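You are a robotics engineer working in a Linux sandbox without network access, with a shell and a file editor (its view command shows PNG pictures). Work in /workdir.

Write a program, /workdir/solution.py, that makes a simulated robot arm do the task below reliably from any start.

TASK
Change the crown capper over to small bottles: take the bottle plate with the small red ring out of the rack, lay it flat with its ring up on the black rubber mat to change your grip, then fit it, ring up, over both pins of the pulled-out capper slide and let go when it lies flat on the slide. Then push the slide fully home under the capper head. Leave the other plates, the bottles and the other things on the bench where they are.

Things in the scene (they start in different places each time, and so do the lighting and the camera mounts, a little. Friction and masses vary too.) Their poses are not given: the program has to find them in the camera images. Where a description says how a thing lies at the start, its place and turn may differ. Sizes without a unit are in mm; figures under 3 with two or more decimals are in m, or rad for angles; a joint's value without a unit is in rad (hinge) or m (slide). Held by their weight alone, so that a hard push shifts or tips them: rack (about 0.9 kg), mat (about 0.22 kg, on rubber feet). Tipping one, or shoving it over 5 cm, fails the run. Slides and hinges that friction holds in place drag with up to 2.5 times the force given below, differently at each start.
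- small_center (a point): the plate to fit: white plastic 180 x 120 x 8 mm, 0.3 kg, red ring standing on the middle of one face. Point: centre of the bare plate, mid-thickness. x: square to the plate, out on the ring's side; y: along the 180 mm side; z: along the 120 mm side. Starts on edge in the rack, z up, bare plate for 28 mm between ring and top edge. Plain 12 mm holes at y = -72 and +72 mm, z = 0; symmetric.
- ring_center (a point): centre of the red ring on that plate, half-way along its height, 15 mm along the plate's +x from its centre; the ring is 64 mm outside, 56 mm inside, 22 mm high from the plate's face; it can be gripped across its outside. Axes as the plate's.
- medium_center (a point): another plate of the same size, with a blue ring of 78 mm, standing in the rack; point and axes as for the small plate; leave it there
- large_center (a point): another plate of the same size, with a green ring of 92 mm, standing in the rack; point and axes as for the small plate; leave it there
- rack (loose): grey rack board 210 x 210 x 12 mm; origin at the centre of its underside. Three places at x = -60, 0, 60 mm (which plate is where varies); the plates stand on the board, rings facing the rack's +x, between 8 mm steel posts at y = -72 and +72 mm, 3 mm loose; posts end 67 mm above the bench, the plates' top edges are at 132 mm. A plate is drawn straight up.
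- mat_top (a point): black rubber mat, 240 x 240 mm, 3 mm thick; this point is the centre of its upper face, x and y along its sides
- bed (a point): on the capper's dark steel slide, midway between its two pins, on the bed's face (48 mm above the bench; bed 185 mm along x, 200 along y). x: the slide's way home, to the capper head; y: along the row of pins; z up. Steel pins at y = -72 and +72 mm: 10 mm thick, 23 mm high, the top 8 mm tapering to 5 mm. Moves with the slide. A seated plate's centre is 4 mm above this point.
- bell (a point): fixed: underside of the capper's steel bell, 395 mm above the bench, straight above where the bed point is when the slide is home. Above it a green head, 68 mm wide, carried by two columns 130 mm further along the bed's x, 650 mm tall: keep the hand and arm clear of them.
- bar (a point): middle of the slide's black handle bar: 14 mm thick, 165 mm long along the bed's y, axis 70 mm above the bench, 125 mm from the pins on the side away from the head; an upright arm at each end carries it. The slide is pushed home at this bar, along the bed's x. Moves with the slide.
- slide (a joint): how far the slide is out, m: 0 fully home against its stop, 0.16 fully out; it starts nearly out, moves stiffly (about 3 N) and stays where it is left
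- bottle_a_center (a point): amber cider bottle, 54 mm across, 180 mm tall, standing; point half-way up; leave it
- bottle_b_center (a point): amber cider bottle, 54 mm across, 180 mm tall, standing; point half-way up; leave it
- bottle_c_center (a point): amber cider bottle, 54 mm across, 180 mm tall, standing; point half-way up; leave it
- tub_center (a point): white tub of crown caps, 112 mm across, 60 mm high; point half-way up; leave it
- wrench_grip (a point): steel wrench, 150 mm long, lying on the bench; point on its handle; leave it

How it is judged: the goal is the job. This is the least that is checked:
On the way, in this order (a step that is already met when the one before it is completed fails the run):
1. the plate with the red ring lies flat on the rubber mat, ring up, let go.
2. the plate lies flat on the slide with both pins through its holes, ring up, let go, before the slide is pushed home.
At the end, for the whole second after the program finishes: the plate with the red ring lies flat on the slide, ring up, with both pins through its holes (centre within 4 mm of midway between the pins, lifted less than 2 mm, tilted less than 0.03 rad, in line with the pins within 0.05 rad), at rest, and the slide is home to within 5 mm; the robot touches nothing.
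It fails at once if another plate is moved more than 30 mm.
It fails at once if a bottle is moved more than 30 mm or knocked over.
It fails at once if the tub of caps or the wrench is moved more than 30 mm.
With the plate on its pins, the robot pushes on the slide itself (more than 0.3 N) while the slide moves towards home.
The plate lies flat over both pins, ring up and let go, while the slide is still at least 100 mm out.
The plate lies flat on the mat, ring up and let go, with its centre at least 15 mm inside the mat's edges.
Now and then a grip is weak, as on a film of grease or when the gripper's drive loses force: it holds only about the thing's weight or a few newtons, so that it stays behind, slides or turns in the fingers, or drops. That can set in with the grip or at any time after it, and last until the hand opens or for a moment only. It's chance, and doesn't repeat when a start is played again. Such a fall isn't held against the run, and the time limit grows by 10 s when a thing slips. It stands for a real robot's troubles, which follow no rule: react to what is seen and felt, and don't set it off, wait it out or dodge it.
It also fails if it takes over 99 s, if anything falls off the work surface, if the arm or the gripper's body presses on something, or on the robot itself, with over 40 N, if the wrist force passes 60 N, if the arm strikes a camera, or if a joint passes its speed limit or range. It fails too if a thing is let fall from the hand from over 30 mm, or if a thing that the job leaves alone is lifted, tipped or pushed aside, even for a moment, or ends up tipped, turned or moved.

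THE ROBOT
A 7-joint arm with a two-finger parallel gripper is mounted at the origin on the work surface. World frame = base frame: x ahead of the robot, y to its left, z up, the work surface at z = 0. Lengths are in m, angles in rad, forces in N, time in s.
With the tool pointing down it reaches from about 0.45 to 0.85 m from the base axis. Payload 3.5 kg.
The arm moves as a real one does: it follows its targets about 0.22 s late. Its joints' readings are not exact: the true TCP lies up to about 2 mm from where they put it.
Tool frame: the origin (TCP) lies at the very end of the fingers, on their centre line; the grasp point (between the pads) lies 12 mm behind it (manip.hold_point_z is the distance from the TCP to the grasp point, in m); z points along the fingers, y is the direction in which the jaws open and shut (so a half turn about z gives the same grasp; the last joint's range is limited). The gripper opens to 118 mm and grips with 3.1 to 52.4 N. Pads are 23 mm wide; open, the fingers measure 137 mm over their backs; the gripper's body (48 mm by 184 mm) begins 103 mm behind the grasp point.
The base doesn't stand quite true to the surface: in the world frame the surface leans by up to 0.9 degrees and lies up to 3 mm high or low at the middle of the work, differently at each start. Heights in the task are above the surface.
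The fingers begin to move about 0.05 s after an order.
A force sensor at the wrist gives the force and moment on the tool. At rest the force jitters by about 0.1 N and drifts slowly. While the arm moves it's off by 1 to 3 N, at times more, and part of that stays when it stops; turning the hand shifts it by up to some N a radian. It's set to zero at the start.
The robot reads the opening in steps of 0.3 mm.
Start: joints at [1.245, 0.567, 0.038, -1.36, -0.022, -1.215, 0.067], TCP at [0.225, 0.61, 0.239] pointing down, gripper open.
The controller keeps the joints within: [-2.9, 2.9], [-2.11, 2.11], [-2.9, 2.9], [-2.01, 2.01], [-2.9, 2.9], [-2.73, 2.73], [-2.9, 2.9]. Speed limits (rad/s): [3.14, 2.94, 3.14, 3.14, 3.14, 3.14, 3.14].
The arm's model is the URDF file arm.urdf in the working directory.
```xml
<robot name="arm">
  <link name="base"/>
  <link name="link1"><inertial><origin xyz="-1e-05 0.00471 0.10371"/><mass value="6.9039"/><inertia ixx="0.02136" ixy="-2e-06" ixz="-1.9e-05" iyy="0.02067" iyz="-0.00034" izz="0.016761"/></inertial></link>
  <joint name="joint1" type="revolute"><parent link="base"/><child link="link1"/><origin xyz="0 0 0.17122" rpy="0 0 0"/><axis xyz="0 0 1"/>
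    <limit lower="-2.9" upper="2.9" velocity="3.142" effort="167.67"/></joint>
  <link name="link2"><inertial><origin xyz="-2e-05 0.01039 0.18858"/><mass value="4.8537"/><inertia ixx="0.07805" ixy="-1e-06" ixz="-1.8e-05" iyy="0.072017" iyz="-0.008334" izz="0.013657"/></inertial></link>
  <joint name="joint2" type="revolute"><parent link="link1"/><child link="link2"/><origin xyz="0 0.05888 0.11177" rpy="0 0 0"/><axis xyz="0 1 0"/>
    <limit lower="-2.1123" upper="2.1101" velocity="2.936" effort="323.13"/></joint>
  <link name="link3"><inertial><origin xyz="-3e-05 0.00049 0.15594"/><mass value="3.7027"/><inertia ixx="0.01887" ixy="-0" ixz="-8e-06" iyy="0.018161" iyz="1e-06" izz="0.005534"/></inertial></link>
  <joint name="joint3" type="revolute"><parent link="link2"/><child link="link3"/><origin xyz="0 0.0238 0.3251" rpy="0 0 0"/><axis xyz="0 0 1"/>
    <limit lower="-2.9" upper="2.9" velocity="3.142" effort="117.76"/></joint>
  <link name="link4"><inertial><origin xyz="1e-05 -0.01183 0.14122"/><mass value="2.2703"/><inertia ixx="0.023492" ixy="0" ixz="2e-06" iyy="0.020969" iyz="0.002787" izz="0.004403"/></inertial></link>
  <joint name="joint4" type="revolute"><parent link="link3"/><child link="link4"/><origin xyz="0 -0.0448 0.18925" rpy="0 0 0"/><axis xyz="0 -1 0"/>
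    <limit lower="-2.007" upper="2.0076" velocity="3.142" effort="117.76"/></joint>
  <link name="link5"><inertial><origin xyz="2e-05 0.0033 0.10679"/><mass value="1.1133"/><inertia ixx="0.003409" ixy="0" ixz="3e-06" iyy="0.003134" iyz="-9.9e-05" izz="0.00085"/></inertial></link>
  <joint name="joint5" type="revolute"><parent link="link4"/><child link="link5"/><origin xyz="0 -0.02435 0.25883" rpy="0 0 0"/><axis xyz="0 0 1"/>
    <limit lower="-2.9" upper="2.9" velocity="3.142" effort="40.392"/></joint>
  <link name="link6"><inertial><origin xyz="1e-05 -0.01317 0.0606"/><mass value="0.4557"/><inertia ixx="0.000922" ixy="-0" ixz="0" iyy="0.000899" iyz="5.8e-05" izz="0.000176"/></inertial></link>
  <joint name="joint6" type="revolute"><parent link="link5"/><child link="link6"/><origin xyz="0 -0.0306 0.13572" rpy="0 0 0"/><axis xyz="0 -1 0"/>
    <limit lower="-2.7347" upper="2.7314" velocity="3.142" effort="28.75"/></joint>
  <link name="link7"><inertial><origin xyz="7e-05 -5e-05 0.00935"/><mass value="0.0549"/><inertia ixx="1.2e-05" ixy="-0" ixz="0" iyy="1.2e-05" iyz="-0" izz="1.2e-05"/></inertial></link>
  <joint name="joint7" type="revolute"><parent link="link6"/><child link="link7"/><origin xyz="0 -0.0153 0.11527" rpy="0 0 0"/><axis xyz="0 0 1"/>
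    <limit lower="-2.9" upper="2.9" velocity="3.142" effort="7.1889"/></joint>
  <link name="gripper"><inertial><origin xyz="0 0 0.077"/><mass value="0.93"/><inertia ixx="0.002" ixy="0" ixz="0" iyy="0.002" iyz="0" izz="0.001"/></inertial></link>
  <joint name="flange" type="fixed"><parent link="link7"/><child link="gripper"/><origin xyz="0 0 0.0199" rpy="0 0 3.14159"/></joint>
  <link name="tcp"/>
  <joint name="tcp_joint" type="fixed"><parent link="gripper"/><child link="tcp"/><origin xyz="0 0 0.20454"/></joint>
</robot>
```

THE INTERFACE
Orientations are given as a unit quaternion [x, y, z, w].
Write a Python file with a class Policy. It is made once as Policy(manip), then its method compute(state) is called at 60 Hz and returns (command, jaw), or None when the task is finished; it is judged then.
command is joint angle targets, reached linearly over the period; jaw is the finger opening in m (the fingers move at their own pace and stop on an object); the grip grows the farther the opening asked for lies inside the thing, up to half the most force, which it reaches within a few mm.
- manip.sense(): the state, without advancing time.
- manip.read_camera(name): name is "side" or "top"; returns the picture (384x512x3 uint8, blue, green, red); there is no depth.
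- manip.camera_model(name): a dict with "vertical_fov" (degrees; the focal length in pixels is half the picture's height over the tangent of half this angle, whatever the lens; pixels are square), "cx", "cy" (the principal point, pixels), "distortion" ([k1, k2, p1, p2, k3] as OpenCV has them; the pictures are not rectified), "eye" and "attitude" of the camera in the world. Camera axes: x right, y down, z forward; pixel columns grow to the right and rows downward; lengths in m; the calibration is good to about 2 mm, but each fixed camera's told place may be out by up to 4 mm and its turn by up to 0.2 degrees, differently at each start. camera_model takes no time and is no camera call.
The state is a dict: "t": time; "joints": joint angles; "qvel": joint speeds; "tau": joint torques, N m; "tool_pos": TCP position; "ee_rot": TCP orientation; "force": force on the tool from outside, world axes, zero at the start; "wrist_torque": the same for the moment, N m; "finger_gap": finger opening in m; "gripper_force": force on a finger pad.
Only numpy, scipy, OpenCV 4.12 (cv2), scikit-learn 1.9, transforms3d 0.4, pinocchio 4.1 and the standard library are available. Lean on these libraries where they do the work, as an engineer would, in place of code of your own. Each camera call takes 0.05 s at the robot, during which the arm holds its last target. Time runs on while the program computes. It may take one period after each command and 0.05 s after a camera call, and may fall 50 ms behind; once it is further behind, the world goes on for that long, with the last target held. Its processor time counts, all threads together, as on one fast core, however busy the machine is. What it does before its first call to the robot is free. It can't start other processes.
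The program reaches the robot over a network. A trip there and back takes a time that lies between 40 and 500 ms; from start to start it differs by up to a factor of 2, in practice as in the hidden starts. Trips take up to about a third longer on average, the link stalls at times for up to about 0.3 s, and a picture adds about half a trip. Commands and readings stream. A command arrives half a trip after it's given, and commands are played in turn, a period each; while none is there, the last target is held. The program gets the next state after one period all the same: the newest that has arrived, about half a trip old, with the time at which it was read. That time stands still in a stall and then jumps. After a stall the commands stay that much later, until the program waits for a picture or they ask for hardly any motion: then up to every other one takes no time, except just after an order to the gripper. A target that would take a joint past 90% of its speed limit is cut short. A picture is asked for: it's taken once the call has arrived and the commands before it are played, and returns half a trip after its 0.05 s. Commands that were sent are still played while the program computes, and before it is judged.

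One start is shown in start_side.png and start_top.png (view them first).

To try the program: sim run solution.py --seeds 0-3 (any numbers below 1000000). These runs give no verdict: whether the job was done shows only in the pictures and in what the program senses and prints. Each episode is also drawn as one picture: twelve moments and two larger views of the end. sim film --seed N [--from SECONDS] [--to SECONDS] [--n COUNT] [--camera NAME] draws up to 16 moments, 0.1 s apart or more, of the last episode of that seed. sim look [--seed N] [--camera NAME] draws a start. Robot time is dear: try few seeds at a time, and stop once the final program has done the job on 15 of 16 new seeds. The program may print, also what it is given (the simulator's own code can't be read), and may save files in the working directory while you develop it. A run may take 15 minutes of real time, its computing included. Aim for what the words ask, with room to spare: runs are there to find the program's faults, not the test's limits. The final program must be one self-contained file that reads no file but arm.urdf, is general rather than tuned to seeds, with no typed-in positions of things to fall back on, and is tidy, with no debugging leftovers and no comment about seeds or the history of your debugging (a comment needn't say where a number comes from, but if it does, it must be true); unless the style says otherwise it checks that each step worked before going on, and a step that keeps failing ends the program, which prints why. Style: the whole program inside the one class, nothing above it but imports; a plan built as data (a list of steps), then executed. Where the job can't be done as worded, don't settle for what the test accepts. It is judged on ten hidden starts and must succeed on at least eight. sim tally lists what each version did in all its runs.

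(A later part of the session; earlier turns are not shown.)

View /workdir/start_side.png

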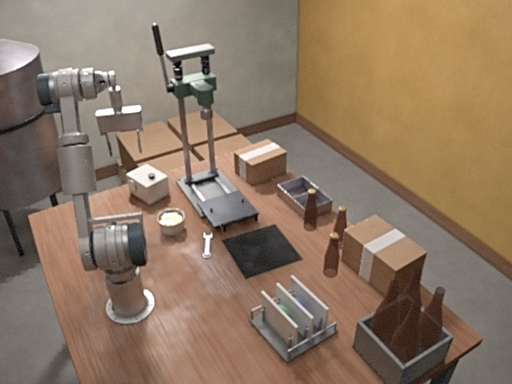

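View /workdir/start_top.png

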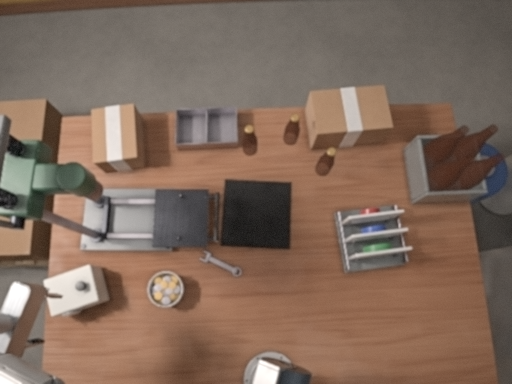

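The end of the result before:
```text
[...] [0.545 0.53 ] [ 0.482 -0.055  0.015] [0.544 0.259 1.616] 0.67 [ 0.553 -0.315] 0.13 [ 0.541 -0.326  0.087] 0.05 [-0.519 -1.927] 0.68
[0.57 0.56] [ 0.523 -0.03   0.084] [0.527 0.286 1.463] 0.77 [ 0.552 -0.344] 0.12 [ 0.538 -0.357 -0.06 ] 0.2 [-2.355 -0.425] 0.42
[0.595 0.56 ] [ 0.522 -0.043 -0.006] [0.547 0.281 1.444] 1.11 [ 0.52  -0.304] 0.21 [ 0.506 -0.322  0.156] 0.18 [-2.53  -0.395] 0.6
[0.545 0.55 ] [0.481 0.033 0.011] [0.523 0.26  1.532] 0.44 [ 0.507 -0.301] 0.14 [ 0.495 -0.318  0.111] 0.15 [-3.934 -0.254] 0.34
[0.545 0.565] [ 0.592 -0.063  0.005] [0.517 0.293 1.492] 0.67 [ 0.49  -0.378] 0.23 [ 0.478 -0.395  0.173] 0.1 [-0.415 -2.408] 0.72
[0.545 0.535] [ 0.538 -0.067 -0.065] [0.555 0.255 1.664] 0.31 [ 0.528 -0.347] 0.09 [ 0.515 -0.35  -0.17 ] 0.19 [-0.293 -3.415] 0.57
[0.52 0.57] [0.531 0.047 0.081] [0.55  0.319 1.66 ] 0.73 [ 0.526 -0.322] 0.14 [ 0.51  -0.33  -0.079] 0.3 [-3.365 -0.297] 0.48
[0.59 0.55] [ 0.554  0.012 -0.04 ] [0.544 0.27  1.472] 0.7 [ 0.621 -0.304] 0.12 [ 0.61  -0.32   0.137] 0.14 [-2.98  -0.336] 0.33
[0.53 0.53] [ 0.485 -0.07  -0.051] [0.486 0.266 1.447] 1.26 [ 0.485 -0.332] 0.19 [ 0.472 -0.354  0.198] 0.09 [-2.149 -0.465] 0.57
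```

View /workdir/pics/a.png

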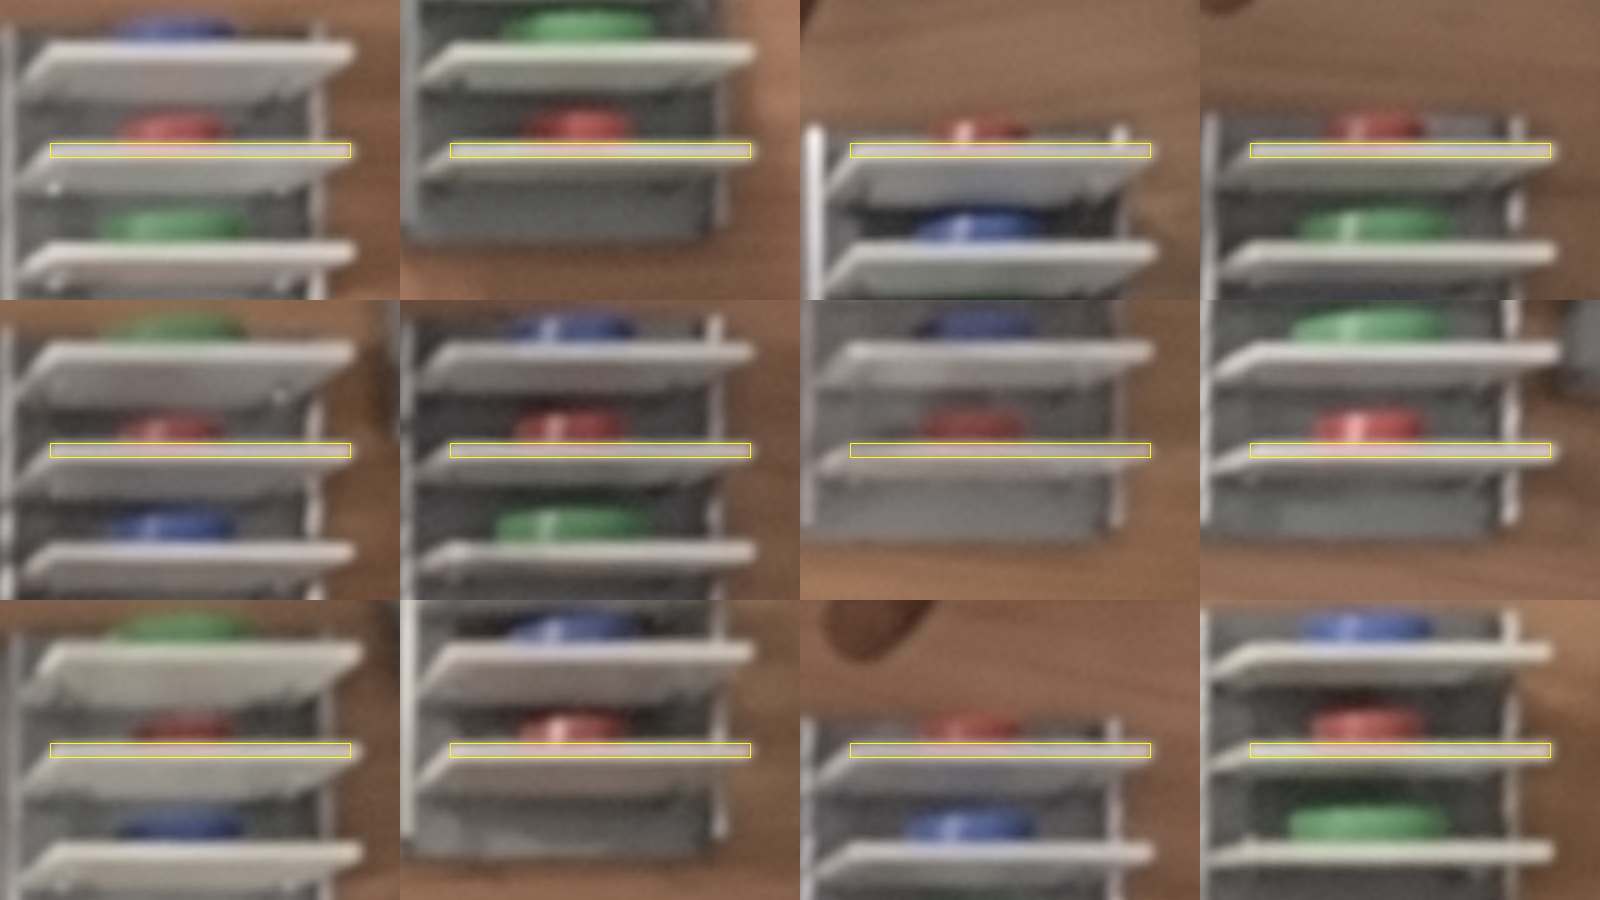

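```bash
cd /workdir; cat solution.py devtail.py > dev.py; sim run dev.py --seeds 2
```

```text
seed 2: ran (32.99 s, 0.33 s of it while the program computed)
  peaks (forces smoothed over 0.04 s; joint_speed as a share of its limit): {'wrist_N': 21.83, 'joint_speed': 0.69}
  printed:
    /workdir/dev.py:449: RuntimeWarning: invalid value encountered in divide
      return np.array([(near * x).sum(), (near * y).sum()]) / near.sum()
    0.0 survey
    [0.57 0.56] [ 0.5226 -0.03    0.0842] [0.5274 0.2859 1.4632] [ 0.5379 -0.3569 -0.0596]
    0.3 feel mat
    touch [ 0.5226 -0.03    0.0028] [-0.0002  0.      0.    ]
    5.6 feel rack
    touch [ 0.538  -0.3569  0.1284] [-0.0001 -0.0004  0.0094]
    10.6 pinch
    side -4.849034277819142 0.009216
    side -3.93031550242163 0.00896
    pinched [-0.0035  0.0002] [-0.6785  0.4804 -0.0432] 0.007936
    19.4 carry
    22.5 lay
    slid 0.0015021821408947034
    29.0 check mat
    [nan nan  0.] [0.5269 0.2854 1.4634]
    31.6 grip ring
    Traceback (most recent call last):
      File "/workdir/dev.py", line 482, in compute
        try: r = super().compute(st)
                 ~~~~~~~~~~~~~~~^^^^
      File "/workdir/dev.py", line 61, in compute
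        return next(self.runner, None)
      File "/workdir/dev.py", line 70, in execute
        why = yield from step()
              ^^^^^^^^^^^^^^^^^
      File "/workdir/dev.py", line 201, in grip_ring
        yield from self.move(self.at(spot, self.TRAVEL - 0.03, yaw), self.at(spot, face + 0.03, yaw))
      File "/workdir/dev.py", line 301, in move
        for t in np.arange(self.DT, starts[-1] + spans[-1] + self.DT, self.DT):
                 ~~~~~~~~~^^^^^^^^^^^^^^^^^^^^^^^^^^^^^^^^^^^^^^^^^^^^^^^^^^^^
    ValueError: arange: cannot compute length
    
    logs/218024450.pkl
seed 2 drawn, picture: /workdir/pics/film_13_2.png
1 run
```

View /workdir/pics/film_13_2.png

```bash
cd /workdir; cat > pl.py <<'E'
import sys,pickle,glob,numpy as np,cv2,os
def load(f=None):
    return pickle.load(open(f or max(glob.glob('logs/*.pkl'),key=os.path.getmtime),'rb'))
def plot(d,t0,t1,out='pics/p.png'):
    L=d['L'];L=L[(L[:,0]>=t0)&(L[:,0]<=t1)];W=1500;H=220;rows=[]
    for name,Y in (('force',L[:,4:7]),('torque',L[:,7:10]),('z,cmd mm',L[:,[3,14]]*1e3),('pos-cmd mm',((L[:,1:4]-L[:,12:15])*1e3).clip(-10,10)),('gap,jaw,gripF',np.c_[L[:,[10,18]]*1e3,L[:,11]])):
        im=np.full((H,W,3),255,np.uint8);lo,hi=Y.min(),Y.max()+1e-6
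        X=(L[:,0]-t0)/(t1-t0)*(W-60)+60
        for t in np.arange(np.ceil(t0),t1,max(1,round((t1-t0)/30))):
            x=int((t-t0)/(t1-t0)*(W-60)+60);cv2.line(im,(x,0),(x,H),(225,)*3);cv2.putText(im,'%d'%t,(x,H-3),0,.4,(0,0,0))
        for v in np.linspace(lo,hi,5):
            y=int(H-15-(v-lo)/(hi-lo)*(H-30));cv2.line(im,(60,y),(W,y),(225,)*3);cv2.putText(im,'%.2f'%v,(0,y),0,.4,(0,0,0))
        for k in range(Y.shape[1]):
            cv2.polylines(im,[np.c_[X,H-15-(Y[:,k]-lo)/(hi-lo)*(H-30)].astype(np.int32)],0,[(0,0,220),(0,160,0),(220,0,0)][k])
        cv2.putText(im,name,(70,12),0,.5,(0,0,0));rows.append(im)
    cv2.imwrite(out,np.vstack(rows))
if __name__=='__main__':
    d=load(sys.argv[3] if len(sys.argv)>3 else None);plot(d,float(sys.argv[1]),float(sys.argv[2]))
    ims=[cv2.resize(i[1].astype(np.uint8)[110:310,90:440],None,fx=2.2,fy=2.2,interpolation=cv2.INTER_CUBIC) for i in d['I']]
    if len(ims)%2: ims.append(ims[0]*0)
    cv2.imwrite('pics/i.png',np.vstack([np.hstack(ims[k:k+2]) for k in range(0,len(ims),2)]))
E
python3 pl.py 3 32
```

View /workdir/pics/p.png

View /workdir/pics/i.png

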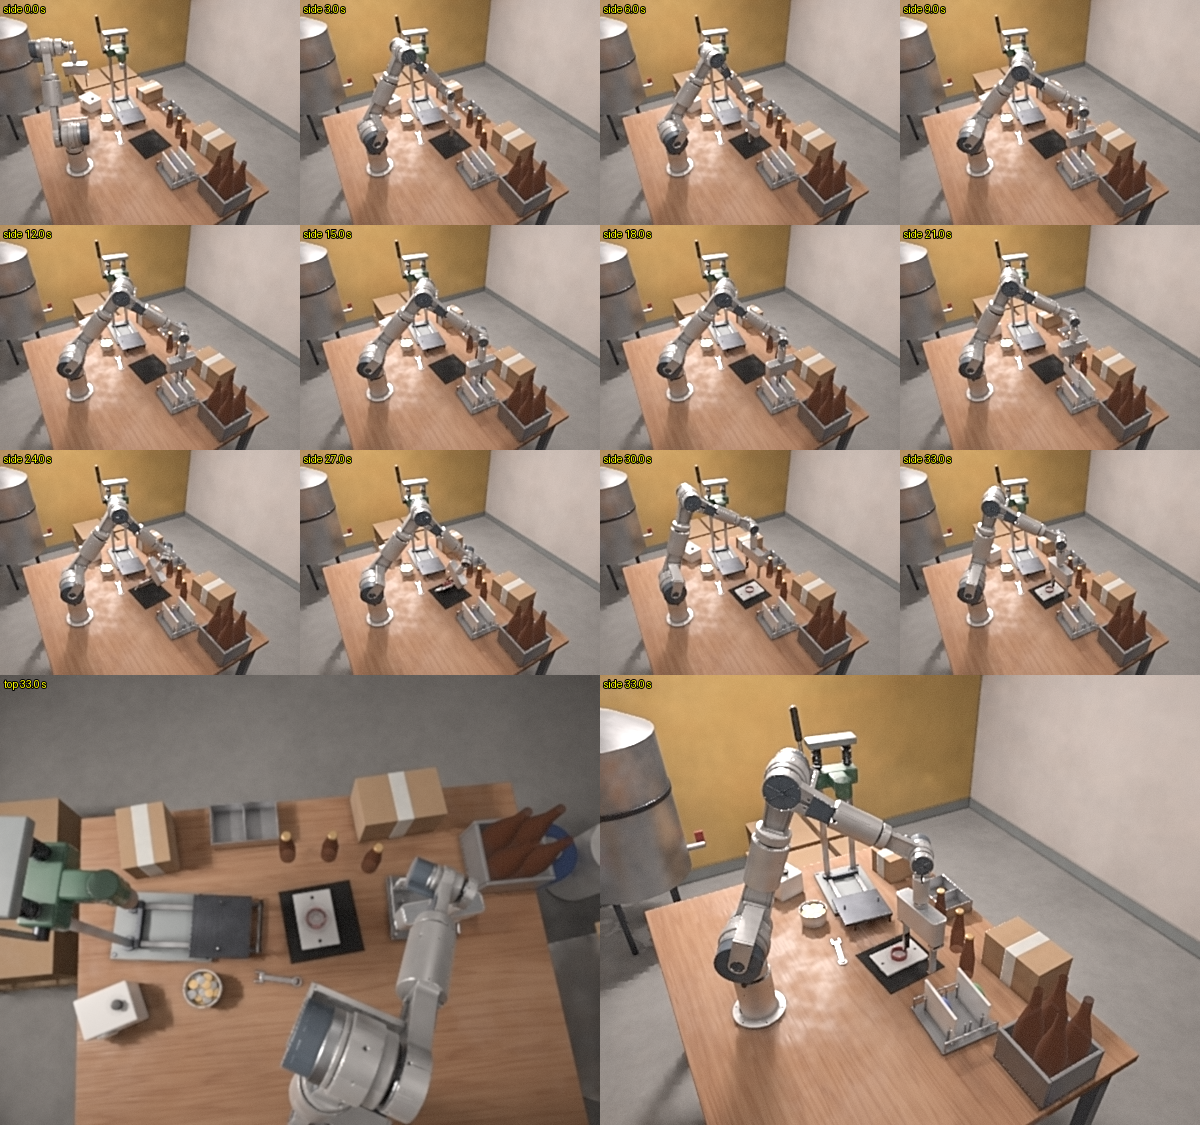

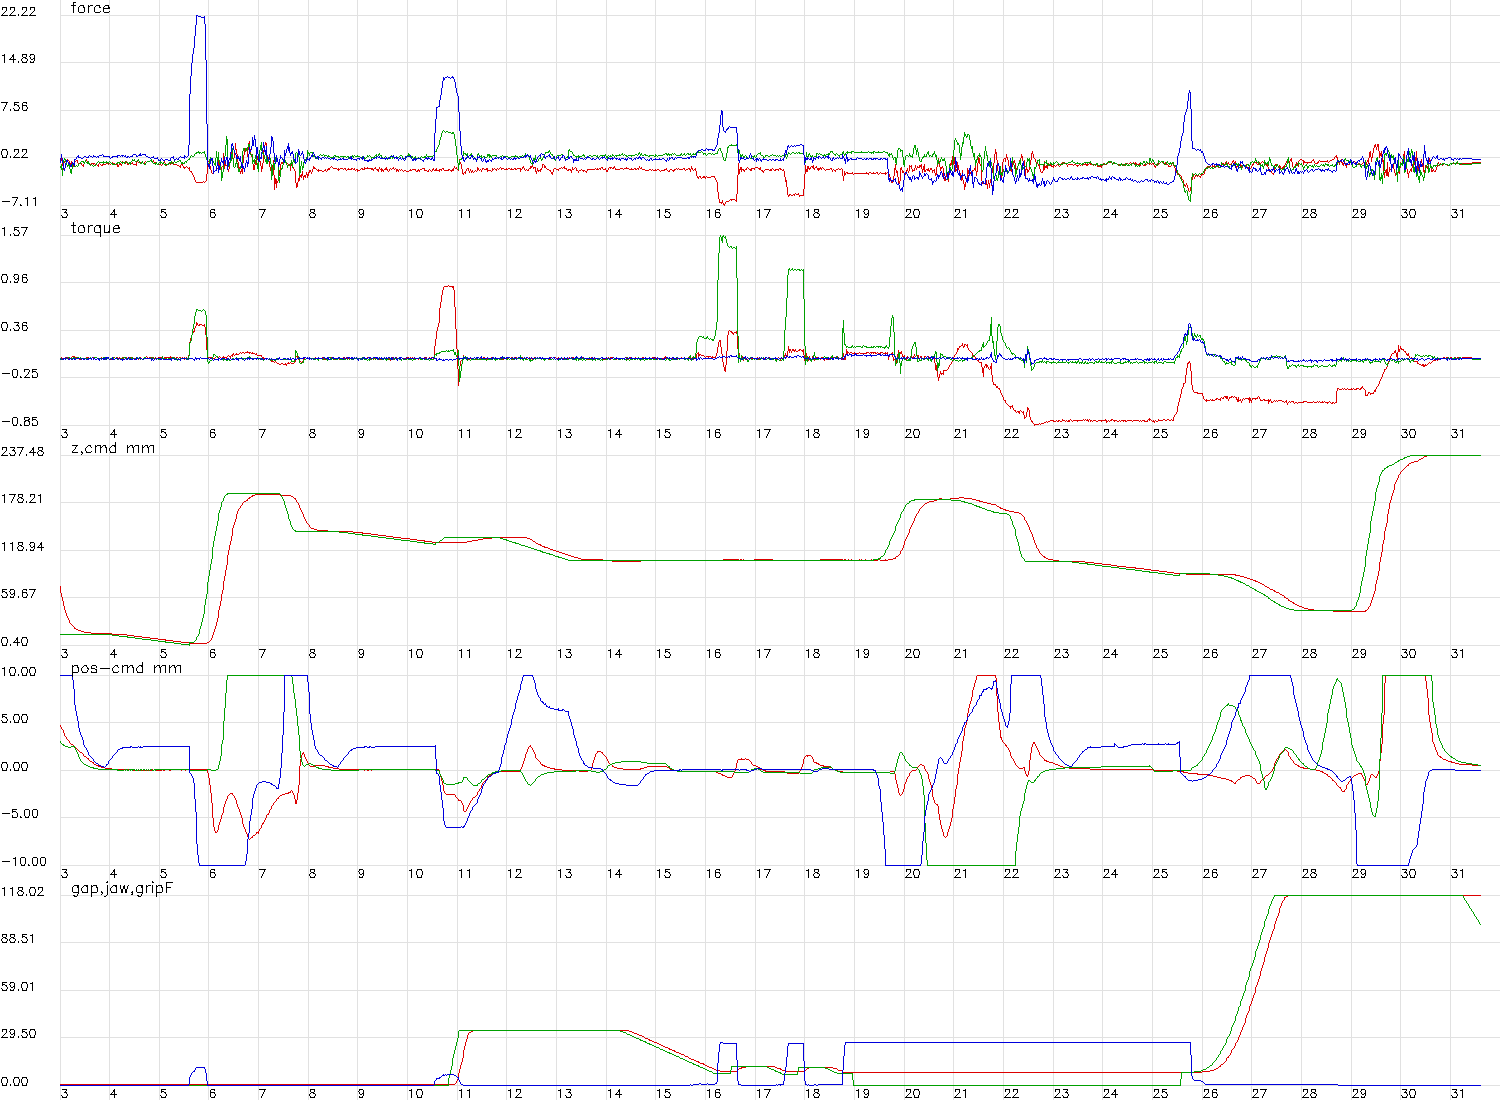

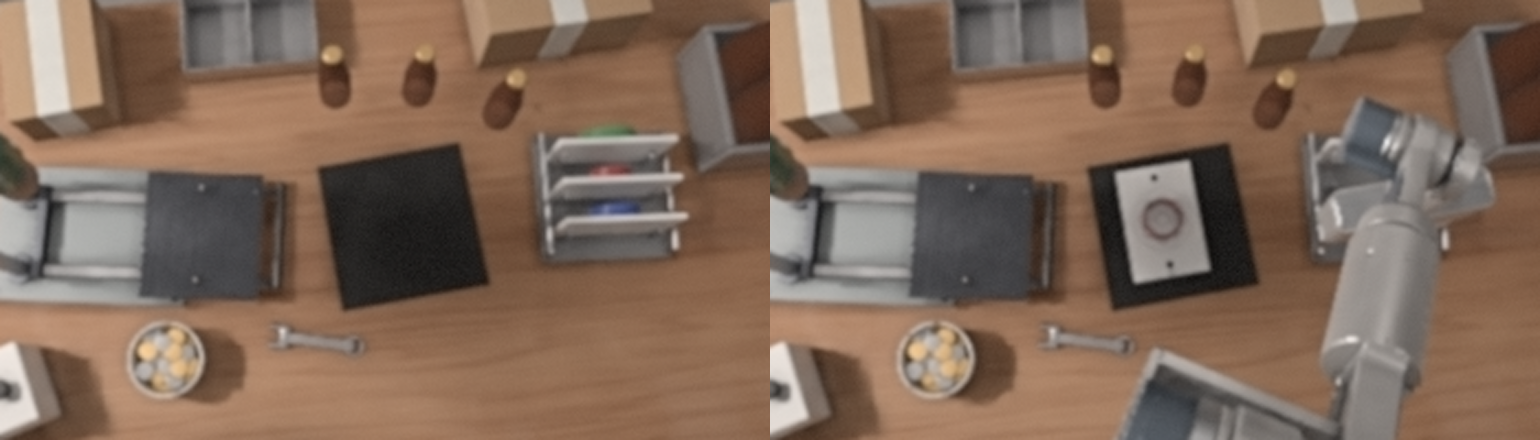

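```bash
cd /workdir; sim film --seed 2 --from 20.9 --to 22.4 --n 12 --camera side; python3 -c "
from pl import *
np.set_printoptions(precision=3,suppress=True,linewidth=220)
L=load()['L'];print(L[(L[:,0]>20.3)&(L[:,0]<22.8)][::4][:,[0,1,2,3,7,8,9,19,20,21,22,23,24,25]])"
```

```text
picture: /workdir/pics/part_0_2.png
[[20.308  0.536 -0.355  0.169 -0.024 -0.007  0.    -0.536  0.617  0.001 -1.467  0.    -1.055  1.093]
 [20.383  0.536 -0.355  0.174 -0.004  0.001 -0.016 -0.536  0.612  0.001 -1.461  0.    -1.067  1.093]
 [20.45   0.536 -0.355  0.177  0.01  -0.003  0.001 -0.536  0.609  0.001 -1.457  0.    -1.074  1.093]
 [20.517  0.536 -0.355  0.179  0.007 -0.011 -0.007 -0.536  0.608  0.001 -1.455  0.    -1.078  1.093]
 [20.575  0.535 -0.355  0.18   0.025  0.023  0.008 -0.536  0.607  0.001 -1.455  0.    -1.08   1.093]
 [20.65   0.536 -0.354  0.181 -0.095  0.076 -0.008 -0.535  0.605  0.001 -1.455  0.    -1.08   1.097]
 [20.717  0.536 -0.349  0.183 -0.241 -0.077  0.006 -0.527  0.599  0.001 -1.461 -0.    -1.08   1.107]
 [20.783  0.536 -0.337  0.182 -0.213  0.02   0.006 -0.51   0.589  0.001 -1.48  -0.    -1.074  1.125]
 [20.85   0.537 -0.318  0.182 -0.157  0.013 -0.002 -0.484  0.575  0.001 -1.505  0.    -1.063  1.151]
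 [20.917  0.539 -0.296  0.183 -0.103 -0.01   0.013 -0.45   0.559  0.001 -1.534  0.    -1.05   1.185]
 [20.983  0.542 -0.27   0.183 -0.027 -0.034 -0.008 -0.409  0.541  0.001 -1.564  0.    -1.037  1.224]
 [21.042  0.544 -0.246  0.183  0.051 -0.027 -0.004 -0.372  0.526  0.001 -1.589  0.    -1.027  1.26 ]
 [21.117  0.545 -0.217  0.184  0.152 -0.03   0.006 -0.325  0.51   0.001 -1.617  0.    -1.014  1.302]
 [21.183  0.547 -0.196  0.184  0.181 -0.043 -0.01  -0.289  0.497  0.001 -1.639  0.    -1.002  1.327]
 [21.25   0.547 -0.178  0.184  0.164 -0.021 -0.015 -0.26   0.486  0.001 -1.659  0.002 -0.987  1.336]
 [21.317  0.547 -0.165  0.183  0.1   -0.001 -0.001 -0.24   0.475  0.001 -1.68   0.005 -0.968  1.325]
 [21.383  0.546 -0.154  0.182  0.043  0.011 -0.009 -0.225  0.463  0.001 -1.703  0.013 -0.943  1.286]
 [21.45   0.545 -0.145  0.181 -0.012  0.058 -0.002 -0.216  0.448  0.001 -1.73   0.028 -0.912  1.218]
 [21.517  0.544 -0.134  0.18  -0.055  0.089 -0.001 -0.21   0.432  0.001 -1.759  0.054 -0.877  1.124]
 [21.575  0.542 -0.125  0.179 -0.149  0.148 -0.015 -0.209  0.418  0.001 -1.785  0.089 -0.847  1.025]
 [21.65   0.54  -0.109  0.178 -0.117  0.178 -0.    -0.211  0.402  0.001 -1.815  0.154 -0.816  0.884]
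 [21.717  0.537 -0.095  0.177 -0.142  0.217  0.011 -0.219  0.393  0.001 -1.834  0.226 -0.803  0.75 ]
 [21.783  0.535 -0.083  0.175 -0.283  0.2   -0.023 -0.233  0.391  0.001 -1.844  0.304 -0.804  0.612]
 [21.85   0.533 -0.071  0.175 -0.359  0.092 -0.052 -0.25   0.395  0.001 -1.844  0.377 -0.827  0.471]
 [21.917  0.527 -0.058  0.172 -0.387  0.424  0.057 -0.265  0.409  0.001 -1.839  0.438 -0.871  0.329]
 [21.983  0.524 -0.046  0.17  -0.471  0.251  0.005 -0.277  0.43   0.001 -1.821  0.484 -0.921  0.186]
 [22.05   0.523 -0.035  0.169 -0.555  0.171 -0.014 -0.284  0.455  0.001 -1.797  0.516 -0.975  0.043]
 [22.117  0.522 -0.026  0.168 -0.62   0.117 -0.018 -0.287  0.48   0.001 -1.772  0.536 -1.026 -0.101]
 [22.183  0.522 -0.019  0.167 -0.609  0.047 -0.011 -0.287  0.503  0.001 -1.749  0.548 -1.071 -0.245]
 [22.25   0.521 -0.013  0.166 -0.673  0.025  0.011 -0.287  0.521  0.001 -1.73   0.555 -1.106 -0.383]
 [22.317  0.521 -0.01   0.165 -0.711 -0.016  0.    -0.287  0.534  0.001 -1.716  0.559 -1.131 -0.49 ]
 [22.383  0.521 -0.008  0.162 -0.693 -0.027 -0.012 -0.287  0.546  0.001 -1.709  0.562 -1.142 -0.566]
 [22.45   0.52  -0.007  0.156 -0.753  0.042  0.045 -0.287  0.56   0.001 -1.708  0.567 -1.143 -0.619]
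 [22.517  0.521 -0.005  0.147 -0.682  0.061  0.048 -0.287  0.578  0.001 -1.708  0.573 -1.137 -0.658]
 [22.575  0.523 -0.006  0.138 -0.811 -0.14  -0.073 -0.287  0.594  0.001 -1.708  0.578 -1.122 -0.684]
 [22.642  0.523 -0.005  0.127 -0.842 -0.063 -0.033 -0.287  0.612  0.001 -1.713  0.584 -1.107 -0.706]
 [22.717  0.522 -0.005  0.118 -0.836 -0.042 -0.006 -0.287  0.626  0.001 -1.718  0.589 -1.094 -0.722]
 [22.783  0.522 -0.005  0.112 -0.832 -0.037 -0.014 -0.287  0.634  0.001 -1.721  0.592 -1.087 -0.731]]
```

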